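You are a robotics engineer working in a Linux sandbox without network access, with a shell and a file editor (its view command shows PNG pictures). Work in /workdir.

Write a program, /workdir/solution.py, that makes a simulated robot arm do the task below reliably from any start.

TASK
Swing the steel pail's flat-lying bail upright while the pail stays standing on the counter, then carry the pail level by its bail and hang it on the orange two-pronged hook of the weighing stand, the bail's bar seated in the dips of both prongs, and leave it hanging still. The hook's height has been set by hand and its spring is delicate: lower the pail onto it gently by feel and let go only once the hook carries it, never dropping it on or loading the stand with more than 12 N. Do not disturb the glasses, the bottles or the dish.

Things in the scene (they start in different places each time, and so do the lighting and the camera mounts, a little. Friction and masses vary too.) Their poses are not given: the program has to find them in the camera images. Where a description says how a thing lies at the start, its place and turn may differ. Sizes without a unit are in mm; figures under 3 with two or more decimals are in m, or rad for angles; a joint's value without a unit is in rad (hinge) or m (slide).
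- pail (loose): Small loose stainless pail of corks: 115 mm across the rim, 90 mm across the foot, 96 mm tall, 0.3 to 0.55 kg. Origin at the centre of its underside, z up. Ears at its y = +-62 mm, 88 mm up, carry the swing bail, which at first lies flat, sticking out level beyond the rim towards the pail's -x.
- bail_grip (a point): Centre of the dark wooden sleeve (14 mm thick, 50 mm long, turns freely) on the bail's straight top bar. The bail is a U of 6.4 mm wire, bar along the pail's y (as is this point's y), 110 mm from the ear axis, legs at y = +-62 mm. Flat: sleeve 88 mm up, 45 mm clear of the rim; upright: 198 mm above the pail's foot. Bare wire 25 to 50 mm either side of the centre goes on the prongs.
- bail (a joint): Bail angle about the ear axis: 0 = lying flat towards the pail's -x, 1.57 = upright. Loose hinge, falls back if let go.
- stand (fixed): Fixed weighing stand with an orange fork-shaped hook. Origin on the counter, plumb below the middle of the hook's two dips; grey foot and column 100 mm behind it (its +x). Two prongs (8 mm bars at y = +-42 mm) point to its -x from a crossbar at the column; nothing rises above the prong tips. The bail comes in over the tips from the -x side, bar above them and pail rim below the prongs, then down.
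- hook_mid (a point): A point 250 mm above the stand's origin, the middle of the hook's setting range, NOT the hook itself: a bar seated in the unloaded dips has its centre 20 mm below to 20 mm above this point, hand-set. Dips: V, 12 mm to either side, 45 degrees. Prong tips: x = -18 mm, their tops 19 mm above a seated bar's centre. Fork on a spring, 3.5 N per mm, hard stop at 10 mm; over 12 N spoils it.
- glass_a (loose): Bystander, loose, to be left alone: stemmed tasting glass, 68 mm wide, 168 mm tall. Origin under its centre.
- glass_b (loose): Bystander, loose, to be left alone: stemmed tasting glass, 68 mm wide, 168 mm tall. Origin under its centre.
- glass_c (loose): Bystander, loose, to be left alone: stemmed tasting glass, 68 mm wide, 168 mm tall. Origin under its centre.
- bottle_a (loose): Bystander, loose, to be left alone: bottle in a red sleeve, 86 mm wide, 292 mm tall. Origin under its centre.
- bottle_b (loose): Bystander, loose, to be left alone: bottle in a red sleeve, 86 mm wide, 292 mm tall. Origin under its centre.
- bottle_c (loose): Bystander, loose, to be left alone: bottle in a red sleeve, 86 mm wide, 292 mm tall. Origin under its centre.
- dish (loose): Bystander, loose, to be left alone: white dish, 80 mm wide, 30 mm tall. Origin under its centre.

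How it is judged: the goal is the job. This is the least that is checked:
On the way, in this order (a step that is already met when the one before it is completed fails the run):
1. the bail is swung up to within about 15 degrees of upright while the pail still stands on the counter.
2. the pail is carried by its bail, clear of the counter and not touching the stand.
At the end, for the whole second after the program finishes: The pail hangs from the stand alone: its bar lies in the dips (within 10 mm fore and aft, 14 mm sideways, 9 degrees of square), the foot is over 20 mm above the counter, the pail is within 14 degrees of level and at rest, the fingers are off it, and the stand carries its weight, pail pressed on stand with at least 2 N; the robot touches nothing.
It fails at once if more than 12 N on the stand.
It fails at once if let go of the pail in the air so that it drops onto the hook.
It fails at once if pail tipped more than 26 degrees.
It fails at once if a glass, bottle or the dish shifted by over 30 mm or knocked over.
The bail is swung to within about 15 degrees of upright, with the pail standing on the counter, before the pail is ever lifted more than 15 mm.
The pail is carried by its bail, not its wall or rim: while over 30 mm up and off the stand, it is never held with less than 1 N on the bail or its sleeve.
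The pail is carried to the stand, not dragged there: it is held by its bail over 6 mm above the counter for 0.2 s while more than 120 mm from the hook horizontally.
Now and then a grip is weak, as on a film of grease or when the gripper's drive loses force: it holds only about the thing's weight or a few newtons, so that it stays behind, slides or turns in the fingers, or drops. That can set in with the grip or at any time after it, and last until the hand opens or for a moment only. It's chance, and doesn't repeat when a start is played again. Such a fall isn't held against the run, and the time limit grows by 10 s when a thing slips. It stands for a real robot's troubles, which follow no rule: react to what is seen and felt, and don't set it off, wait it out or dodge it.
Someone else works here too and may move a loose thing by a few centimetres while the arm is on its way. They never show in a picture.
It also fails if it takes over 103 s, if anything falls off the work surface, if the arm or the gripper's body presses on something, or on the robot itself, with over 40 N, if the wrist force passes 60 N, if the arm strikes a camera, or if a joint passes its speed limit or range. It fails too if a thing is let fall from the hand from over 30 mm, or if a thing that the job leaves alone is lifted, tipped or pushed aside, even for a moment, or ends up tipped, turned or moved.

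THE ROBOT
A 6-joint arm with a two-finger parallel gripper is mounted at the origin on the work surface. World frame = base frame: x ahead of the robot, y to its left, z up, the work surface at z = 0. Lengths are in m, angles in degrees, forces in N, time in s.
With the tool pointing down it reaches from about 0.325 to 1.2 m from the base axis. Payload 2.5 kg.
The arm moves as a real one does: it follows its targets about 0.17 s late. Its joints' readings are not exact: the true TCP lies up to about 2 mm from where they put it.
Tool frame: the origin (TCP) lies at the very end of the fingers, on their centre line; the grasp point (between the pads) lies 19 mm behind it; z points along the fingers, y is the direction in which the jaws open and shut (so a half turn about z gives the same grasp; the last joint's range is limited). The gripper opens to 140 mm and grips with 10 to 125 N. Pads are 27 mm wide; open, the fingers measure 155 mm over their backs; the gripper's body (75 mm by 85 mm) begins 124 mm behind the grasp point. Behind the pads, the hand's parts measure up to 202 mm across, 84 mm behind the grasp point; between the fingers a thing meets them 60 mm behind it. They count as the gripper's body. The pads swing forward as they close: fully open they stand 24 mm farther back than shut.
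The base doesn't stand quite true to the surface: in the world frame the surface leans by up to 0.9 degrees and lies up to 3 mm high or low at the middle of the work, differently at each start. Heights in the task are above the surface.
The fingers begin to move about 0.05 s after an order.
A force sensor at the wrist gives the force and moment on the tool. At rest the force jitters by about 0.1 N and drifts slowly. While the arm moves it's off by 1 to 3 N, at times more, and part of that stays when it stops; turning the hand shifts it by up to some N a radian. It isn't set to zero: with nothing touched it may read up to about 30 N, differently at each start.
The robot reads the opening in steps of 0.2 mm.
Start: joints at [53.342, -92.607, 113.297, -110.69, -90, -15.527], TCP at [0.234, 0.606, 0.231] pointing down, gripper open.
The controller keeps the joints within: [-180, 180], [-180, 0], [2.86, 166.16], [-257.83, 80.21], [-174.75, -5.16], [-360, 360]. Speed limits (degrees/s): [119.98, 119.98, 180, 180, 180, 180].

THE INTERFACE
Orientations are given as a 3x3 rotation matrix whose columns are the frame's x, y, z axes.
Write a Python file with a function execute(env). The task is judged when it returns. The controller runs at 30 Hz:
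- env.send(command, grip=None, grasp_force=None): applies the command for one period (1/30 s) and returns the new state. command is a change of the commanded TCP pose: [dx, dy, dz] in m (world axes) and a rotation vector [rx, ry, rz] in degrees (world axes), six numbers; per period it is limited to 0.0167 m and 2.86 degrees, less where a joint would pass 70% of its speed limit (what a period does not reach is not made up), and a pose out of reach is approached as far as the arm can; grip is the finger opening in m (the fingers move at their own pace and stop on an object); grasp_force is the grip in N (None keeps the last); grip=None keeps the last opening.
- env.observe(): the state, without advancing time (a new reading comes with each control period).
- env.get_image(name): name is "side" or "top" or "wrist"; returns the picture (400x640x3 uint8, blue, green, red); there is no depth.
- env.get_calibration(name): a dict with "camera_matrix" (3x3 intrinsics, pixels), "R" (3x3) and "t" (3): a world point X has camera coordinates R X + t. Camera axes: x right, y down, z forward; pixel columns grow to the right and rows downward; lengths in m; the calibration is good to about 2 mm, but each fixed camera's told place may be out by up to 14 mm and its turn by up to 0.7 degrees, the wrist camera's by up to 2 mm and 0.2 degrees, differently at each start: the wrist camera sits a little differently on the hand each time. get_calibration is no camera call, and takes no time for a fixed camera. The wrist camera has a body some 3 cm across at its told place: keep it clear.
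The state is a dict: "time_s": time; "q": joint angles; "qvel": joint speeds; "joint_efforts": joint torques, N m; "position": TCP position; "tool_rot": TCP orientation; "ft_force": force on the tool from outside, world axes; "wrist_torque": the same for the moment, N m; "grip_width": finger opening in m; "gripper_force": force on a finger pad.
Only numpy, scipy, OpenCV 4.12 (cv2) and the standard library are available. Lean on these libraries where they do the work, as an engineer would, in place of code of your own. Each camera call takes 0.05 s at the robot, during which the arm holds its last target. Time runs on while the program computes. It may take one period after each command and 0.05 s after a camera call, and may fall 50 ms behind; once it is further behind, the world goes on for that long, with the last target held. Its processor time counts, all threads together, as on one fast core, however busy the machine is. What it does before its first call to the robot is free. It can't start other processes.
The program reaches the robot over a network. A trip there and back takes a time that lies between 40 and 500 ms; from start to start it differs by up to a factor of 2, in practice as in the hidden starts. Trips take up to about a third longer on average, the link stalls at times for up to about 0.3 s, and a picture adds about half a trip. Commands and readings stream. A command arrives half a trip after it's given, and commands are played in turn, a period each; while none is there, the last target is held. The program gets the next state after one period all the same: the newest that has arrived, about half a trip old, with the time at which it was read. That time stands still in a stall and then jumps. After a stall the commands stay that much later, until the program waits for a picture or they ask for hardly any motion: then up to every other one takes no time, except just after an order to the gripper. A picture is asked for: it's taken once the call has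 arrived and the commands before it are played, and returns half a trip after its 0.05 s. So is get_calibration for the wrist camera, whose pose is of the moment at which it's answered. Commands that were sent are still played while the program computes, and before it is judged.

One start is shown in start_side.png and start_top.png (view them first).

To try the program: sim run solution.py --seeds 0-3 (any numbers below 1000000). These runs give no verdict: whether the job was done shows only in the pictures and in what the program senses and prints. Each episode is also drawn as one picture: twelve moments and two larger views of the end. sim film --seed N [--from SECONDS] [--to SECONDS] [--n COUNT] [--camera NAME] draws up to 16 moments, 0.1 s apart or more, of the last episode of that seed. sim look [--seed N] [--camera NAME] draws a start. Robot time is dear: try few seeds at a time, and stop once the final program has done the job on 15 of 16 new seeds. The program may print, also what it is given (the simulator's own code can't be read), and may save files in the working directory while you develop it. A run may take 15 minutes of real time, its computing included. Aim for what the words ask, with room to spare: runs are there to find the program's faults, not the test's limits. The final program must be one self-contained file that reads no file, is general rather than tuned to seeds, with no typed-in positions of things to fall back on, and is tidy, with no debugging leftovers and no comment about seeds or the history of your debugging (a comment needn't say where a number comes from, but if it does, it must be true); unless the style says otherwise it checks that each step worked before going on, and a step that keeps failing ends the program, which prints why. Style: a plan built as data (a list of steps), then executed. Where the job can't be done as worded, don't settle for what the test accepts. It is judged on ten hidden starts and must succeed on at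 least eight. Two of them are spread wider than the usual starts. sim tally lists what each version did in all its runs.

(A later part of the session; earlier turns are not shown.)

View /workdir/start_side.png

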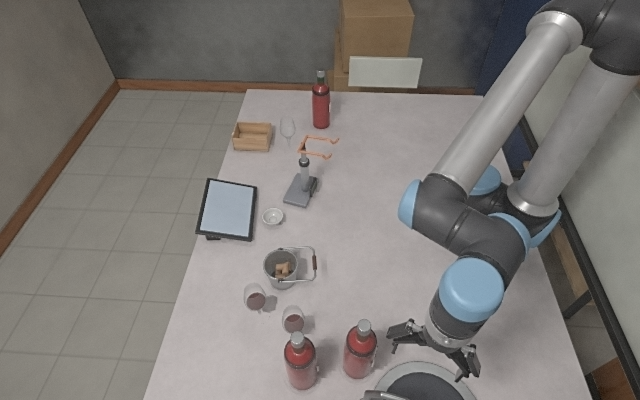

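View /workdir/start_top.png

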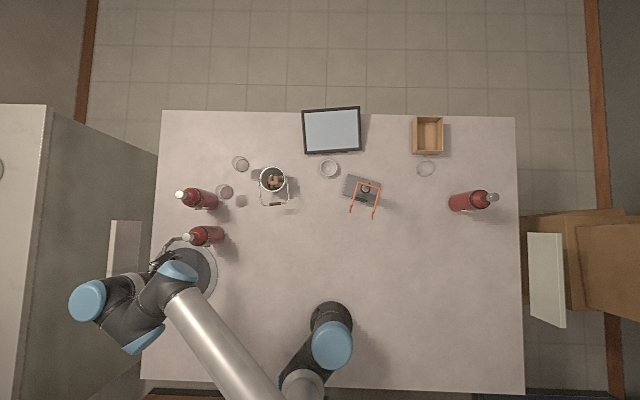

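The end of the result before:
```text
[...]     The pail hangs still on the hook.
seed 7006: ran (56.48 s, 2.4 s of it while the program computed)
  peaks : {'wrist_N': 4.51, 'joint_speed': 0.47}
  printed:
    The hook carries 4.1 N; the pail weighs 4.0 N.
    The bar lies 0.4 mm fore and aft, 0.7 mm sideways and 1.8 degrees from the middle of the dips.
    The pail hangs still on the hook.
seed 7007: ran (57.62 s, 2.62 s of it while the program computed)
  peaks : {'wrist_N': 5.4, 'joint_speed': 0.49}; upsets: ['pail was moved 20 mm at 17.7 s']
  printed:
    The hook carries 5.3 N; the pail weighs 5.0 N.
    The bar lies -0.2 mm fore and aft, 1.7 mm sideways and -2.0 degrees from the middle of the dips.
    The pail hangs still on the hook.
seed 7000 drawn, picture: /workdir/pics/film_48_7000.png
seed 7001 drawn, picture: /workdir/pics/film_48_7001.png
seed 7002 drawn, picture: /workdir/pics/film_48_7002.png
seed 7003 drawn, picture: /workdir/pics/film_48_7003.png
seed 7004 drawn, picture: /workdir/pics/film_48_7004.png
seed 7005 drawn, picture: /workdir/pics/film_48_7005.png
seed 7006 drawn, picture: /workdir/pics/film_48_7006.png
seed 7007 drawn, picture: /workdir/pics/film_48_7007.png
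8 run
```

```bash
cd /workdir; sim run solution.py --seeds 7008-7015 | sed 's/(forces smoothed.*limit)//' | tee f2.txt | grep -v drawn; python3 -c "
import cv2,glob,numpy as np
F=[cv2.imread(glob.glob(f'pics/film_*_{s}.png')[0]) for s in range(7000,7016)]
I=[cv2.putText(f[690:1050,70:550].copy(),str(7000+i),(5,22),0,.7,(0,255,255),2) for i,f in enumerate(F)]
cv2.imwrite('m.png',np.vstack([np.hstack(I[k:k+4]) for k in range(0,16,4)]))
I=[]
for f in F:
  a,b=[cv2.cvtColor(x,6)[25:225,40:240] for x in (f[:225,:300],f[450:675,900:])]
  I.append(cv2.resize(np.dstack([a,b,a]),(460,460),interpolation=cv2.INTER_CUBIC))
cv2.imwrite('m2.png',np.vstack([np.hstack(I[k:k+4]) for k in range(0,16,4)]))"
```

View /workdir/m.png

View /workdir/m2.png

```text
seed 7008: ran (57.48 s, 2.41 s of it while the program computed)
  peaks : {'wrist_N': 3.66, 'joint_speed': 0.47}
  printed:
    The hook carries 3.5 N; the pail weighs 3.2 N.
    The bar lies 0.8 mm fore and aft, 0.2 mm sideways and -0.6 degrees from the middle of the dips.
    The pail hangs still on the hook.
seed 7009: ran (58.88 s, 2.4 s of it while the program computed)
  peaks : {'wrist_N': 4.19, 'joint_speed': 0.46}
  printed:
    The hook carries 4.0 N; the pail weighs 3.8 N.
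    The bar lies 0.4 mm fore and aft, 3.2 mm sideways and 2.4 degrees from the middle of the dips.
    The pail hangs still on the hook.
seed 7010: ran (57.47 s, 2.68 s of it while the program computed)
  peaks : {'wrist_N': 5.64, 'joint_speed': 0.47}
  printed:
    The hook carries 5.3 N; the pail weighs 5.1 N.
    The bar lies 1.2 mm fore and aft, 0.0 mm sideways and 1.9 degrees from the middle of the dips.
    The pail hangs still on the hook.
seed 7011: ran (55.19 s, 2.62 s of it while the program computed)
  peaks : {'wrist_N': 4.33, 'joint_speed': 0.49}; upsets: ['pail was moved 20 mm at 16.8 s']
  printed:
    The hook carries 4.5 N; the pail weighs 3.9 N.
    The bar lies 0.3 mm fore and aft, 1.4 mm sideways and -2.0 degrees from the middle of the dips.
    The pail hangs still on the hook.
seed 7012: ran (53.91 s, 2.33 s of it while the program computed)
  peaks : {'wrist_N': 5.77, 'joint_speed': 0.49}
  printed:
    The hook carries 5.5 N; the pail weighs 5.2 N.
    The bar lies 0.9 mm fore and aft, 1.3 mm sideways and -1.2 degrees from the middle of the dips.
    The pail hangs still on the hook.
seed 7013: ran (55.53 s, 2.43 s of it while the program computed)
  peaks : {'wrist_N': 5.09, 'joint_speed': 0.49}
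  printed:
    The hook carries 4.7 N; the pail weighs 4.6 N.
    The bar lies 0.1 mm fore and aft, -0.8 mm sideways and 0.4 degrees from the middle of the dips.
    The pail hangs still on the hook.
seed 7014: ran (55.15 s, 2.4 s of it while the program computed)
  peaks : {'wrist_N': 4.3, 'joint_speed': 0.48}
  printed:
    The hook carries 4.2 N; the pail weighs 4.0 N.
    The bar lies -0.1 mm fore and aft, -0.6 mm sideways and 0.9 degrees from the middle of the dips.
    The pail hangs still on the hook.
seed 7015: ran (57.7 s, 2.61 s of it while the program computed)
  peaks : {'wrist_N': 5.0, 'joint_speed': 0.52}; upsets: ['pail was moved 25 mm at 18.3 s']
  printed:
    The hook carries 4.5 N; the pail weighs 4.3 N.
    The bar lies -0.1 mm fore and aft, 0.4 mm sideways and 0.4 degrees from the middle of the dips.
    The pail hangs still on the hook.
8 run
```

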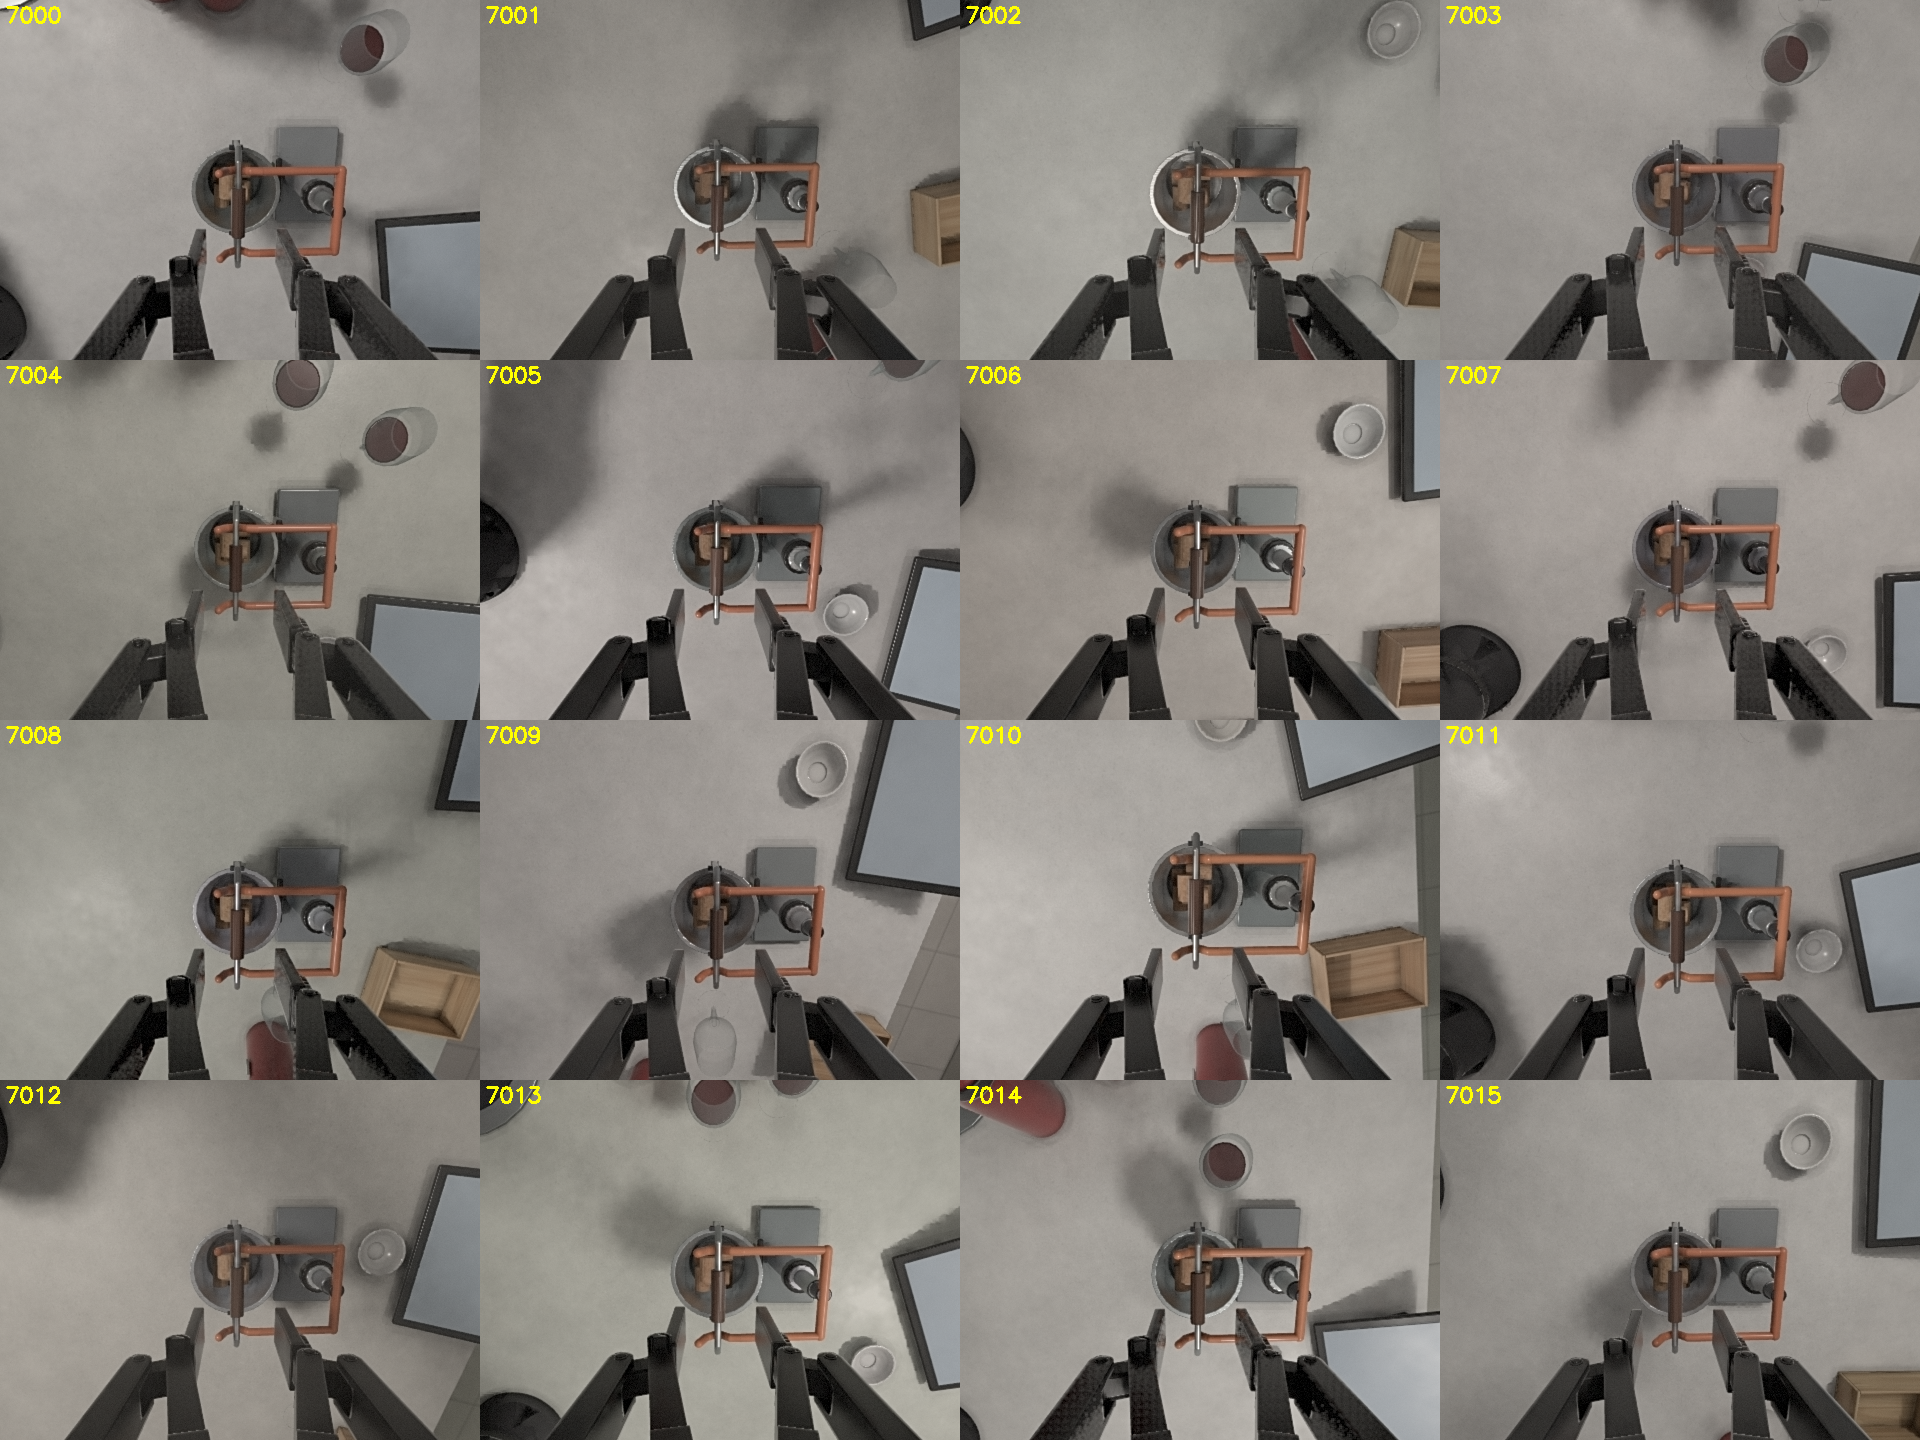

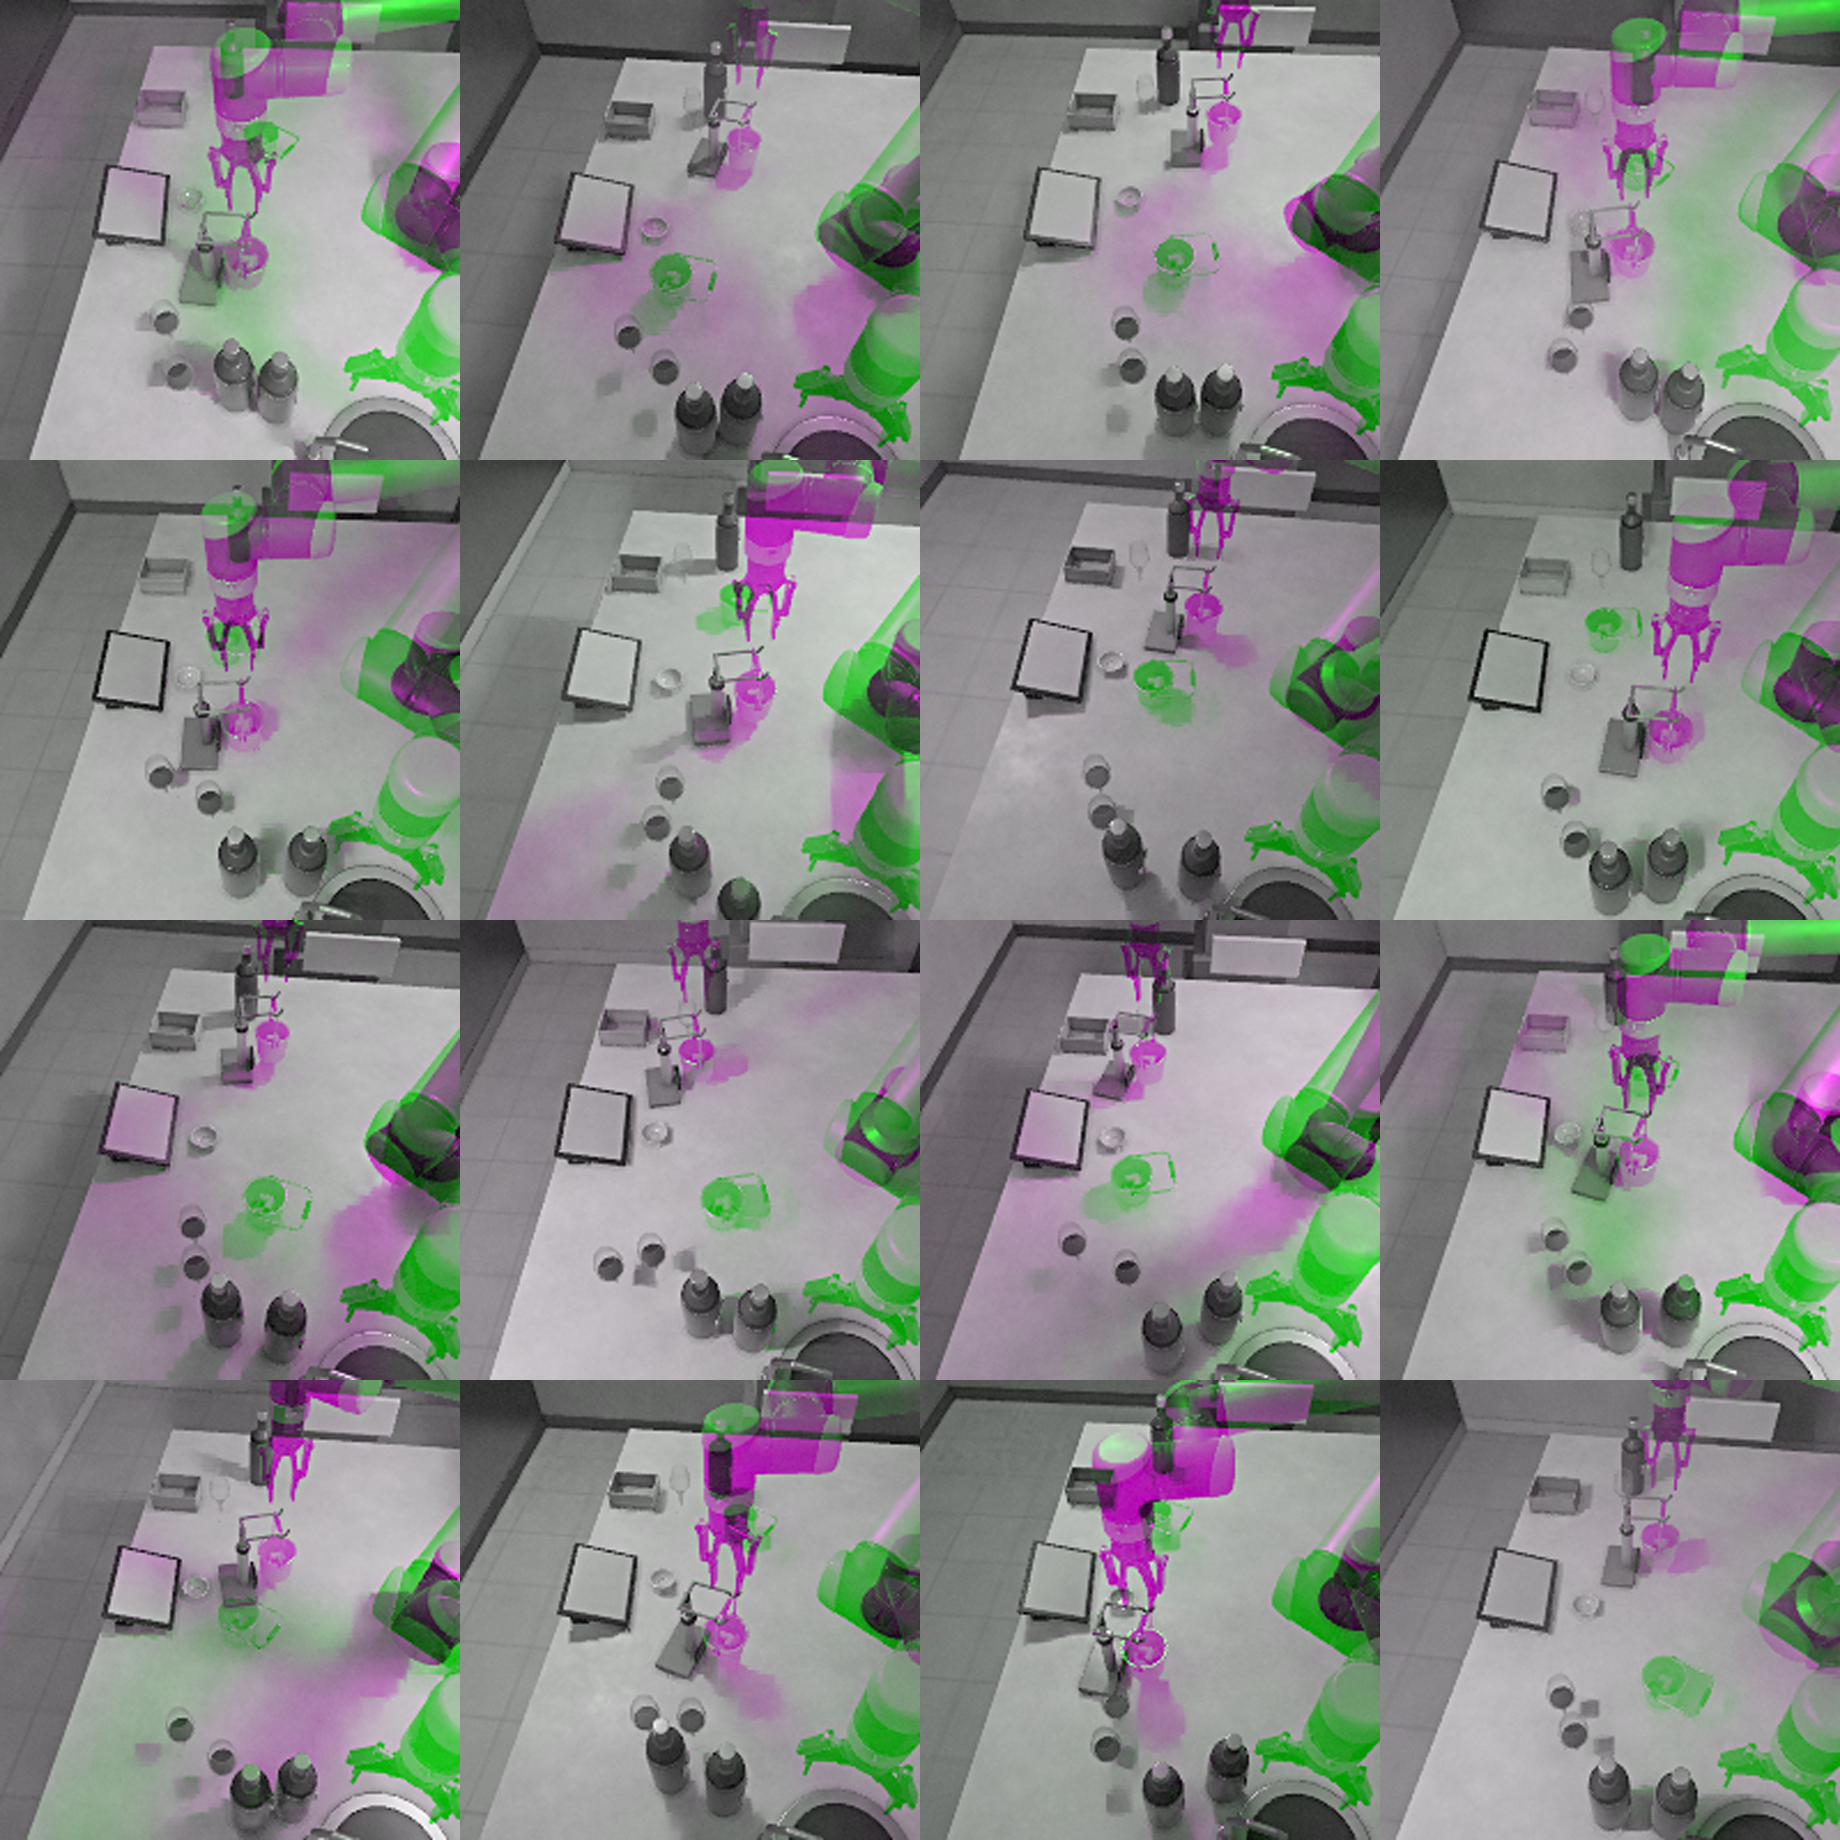

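```bash
cd /workdir; sim run solution.py --seeds 1; grep -nE "DBG|seed|pickle|open\(" solution.py; grep -c . solution.py; sed -n 1,55p solution.py; sim tally | tail -30; mkdir -p dev_files; mv d dev*.py t[0-9]*.py p[01].py x1.py inj.py rec.py sh.py lg.py vis.py arm.py job.py *.sh *.txt m*.png dev_files/; rm -rf __pycache__; ls
```

```text
seed 1: ran (27.02 s, 1.4 s of it while the program computed)
  peaks (forces smoothed over 0.04 s; joint_speed as a share of its limit): {'wrist_N': 1.85, 'joint_speed': 0.48}
  printed:
    'check the room under the hook' failed: a glass stands 45 mm from the hook's plumb line, where the pail would hang. Going on from 'measure the hook'.
    Giving up at 'check the room under the hook': a glass stands 46 mm from the hook's plumb line, where the pail would hang.
seed 1 drawn, picture: /workdir/pics/film_57_1.png
1 run
732
"""Swing a pail's bail upright, carry the pail by it and hang it on a weighing stand.

Units are m, rad, N and s. The plan is the list PLAN at the end of the file.
"""
from collections import Counter, deque, namedtuple

import cv2
import numpy as np
from scipy.ndimage import map_coordinates
from scipy.optimize import least_squares
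from scipy.spatial.distance import cdist
from scipy.spatial.transform import Rotation

UP = np.array([0.0, 0.0, 1.0])

# Pail.
MOUTH_RADIUS, RIM_HEIGHT = 0.052, 0.096
PAIL_OUTER_RADIUS = 0.066  # over the ears
EAR_HEIGHT, EAR_Y, BAIL_LENGTH = 0.088, 0.062, 0.110
UPRIGHT = np.pi / 2
FLAT_BELOW = 0.2  # a bail seen below this angle is taken to lie flat
RAISED_ABOVE = 1.0  # above this the sleeve is seen against the dark mouth, and the wire gives the yaw
WIRE_RADIUS, SLEEVE_RADIUS, SLEEVE_HALF_LENGTH = 0.0032, 0.007, 0.025

# Fork, relative to the centre of a bar seated in its dips: rods as (from, to, radius).
HOOK_MID, HOOK_RANGE, HOOK_STIFFNESS = 0.250, 0.020, 3500.0
PRONG_Y, PRONG_RADIUS, COLUMN_X = 0.042, 0.004, 0.100
PRONG_XZ = [(COLUMN_X, -0.0042), (0.012, 0.0018), (0.0, -0.0102), (-0.012, 0.0018), (-0.018, 0.015)]
FORK_RODS = [((a[0], y, a[1]), (b[0], y, b[1]), PRONG_RADIUS)
             for y in (-PRONG_Y, PRONG_Y) for a, b in zip(PRONG_XZ, PRONG_XZ[1:])]
FORK_RODS.append(((COLUMN_X, -PRONG_Y, -0.0042), (COLUMN_X, PRONG_Y, -0.0042), 0.005))

# Bystanders.
BOTTLE_RADIUS, GLASS_RADIUS, GLASS_BOWL_HEIGHT = 0.043, 0.034, 0.115
GLASS_BOWL = np.array([(0.075, 0.018), (0.09, 0.030), (0.114, GLASS_RADIUS), (0.168, 0.023)])  # height, radius

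# The part of the counter that is searched: centre and half sizes.
WORK_CENTRE, WORK_HALF = (0.58, 0.0), (0.42, 0.68)

# Robot.
RATE = 30
NEAREST_REACH = 0.325
TURN_SPEED = 0.75
GRASP_DEPTH = 0.019
CAMERA_ASIDE = 0.085
TRAVEL_HEIGHT = 0.34  # fingertips above the bottles and the fork
OPEN, LOOSE, EMPTY = 0.050, 0.018, 0.005  # openings: clear of the sleeve, round it, without it
LIGHT_GRIP, FIRM_GRIP = 20.0, 60.0


class StepFailed(Exception):
    """A step's check failed; `resume` names the step to go back to, if not the plan's own."""

    def __init__(self, why, resume=None):
        super().__init__(why)
versions 1-1: 1 runs
version 2, p1.py: 2 runs, on seeds 1-2; peak wrist force 2 N, highest fall 0 mm, largest shift of a thing to be left alone 0 mm
version 3, dev.py: 2 runs, on seeds 2-3; peak wrist force 4 N, highest fall 9 mm, largest shift of a thing to be left alone 0 mm
version 4, dev.py: 3 runs, on seeds 2-4; peak wrist force 6 N, highest fall 0 mm, largest shift of a thing to be left alone 0 mm
version 5, dev.py: 6 runs, on seeds 1,15-16,39,42,44; peak wrist force 6 N, highest fall 0 mm, largest shift of a thing to be left alone 0 mm
version 6, dev.py: 6 runs, on seeds 5-7,15,39,42; peak wrist force 5 N, highest fall 0 mm, largest shift of a thing to be left alone 0 mm
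version 7, dev.py: 8 runs, on seeds 8-9,11-12,19,23,25,33; peak wrist force 6 N, highest fall 0 mm, largest shift of a thing to be left alone 0 mm
version 8, dev.py: 8 runs, on seeds 50-57; peak wrist force 6 N, highest fall 0 mm, largest shift of a thing to be left alone 0 mm
version 9, dev1.py: 1 runs, on seeds 50; peak wrist force 6 N, highest fall 29 mm, largest shift of a thing to be left alone 0 mm
version 10, dev2.py: 1 runs, on seeds 51; peak wrist force 6 N, highest fall 16 mm, largest shift of a thing to be left alone 0 mm
version 11, dev3.py: 1 runs, on seeds 56; peak wrist force 4 N, highest fall 51 mm, largest shift of a thing to be left alone 0 mm
version 12, dev4.py: 1 runs, on seeds 57; peak wrist force 4 N, highest fall 0 mm, largest shift of a thing to be left alone 0 mm
version 13, solution.py as it stands: 17 runs, on seeds 1,7000-7015; peak wrist force 6 N, highest fall 0 mm, largest shift of a thing to be left alone 0 mm
dev_files
pics
solution.py
start_side.png
start_top.png
```

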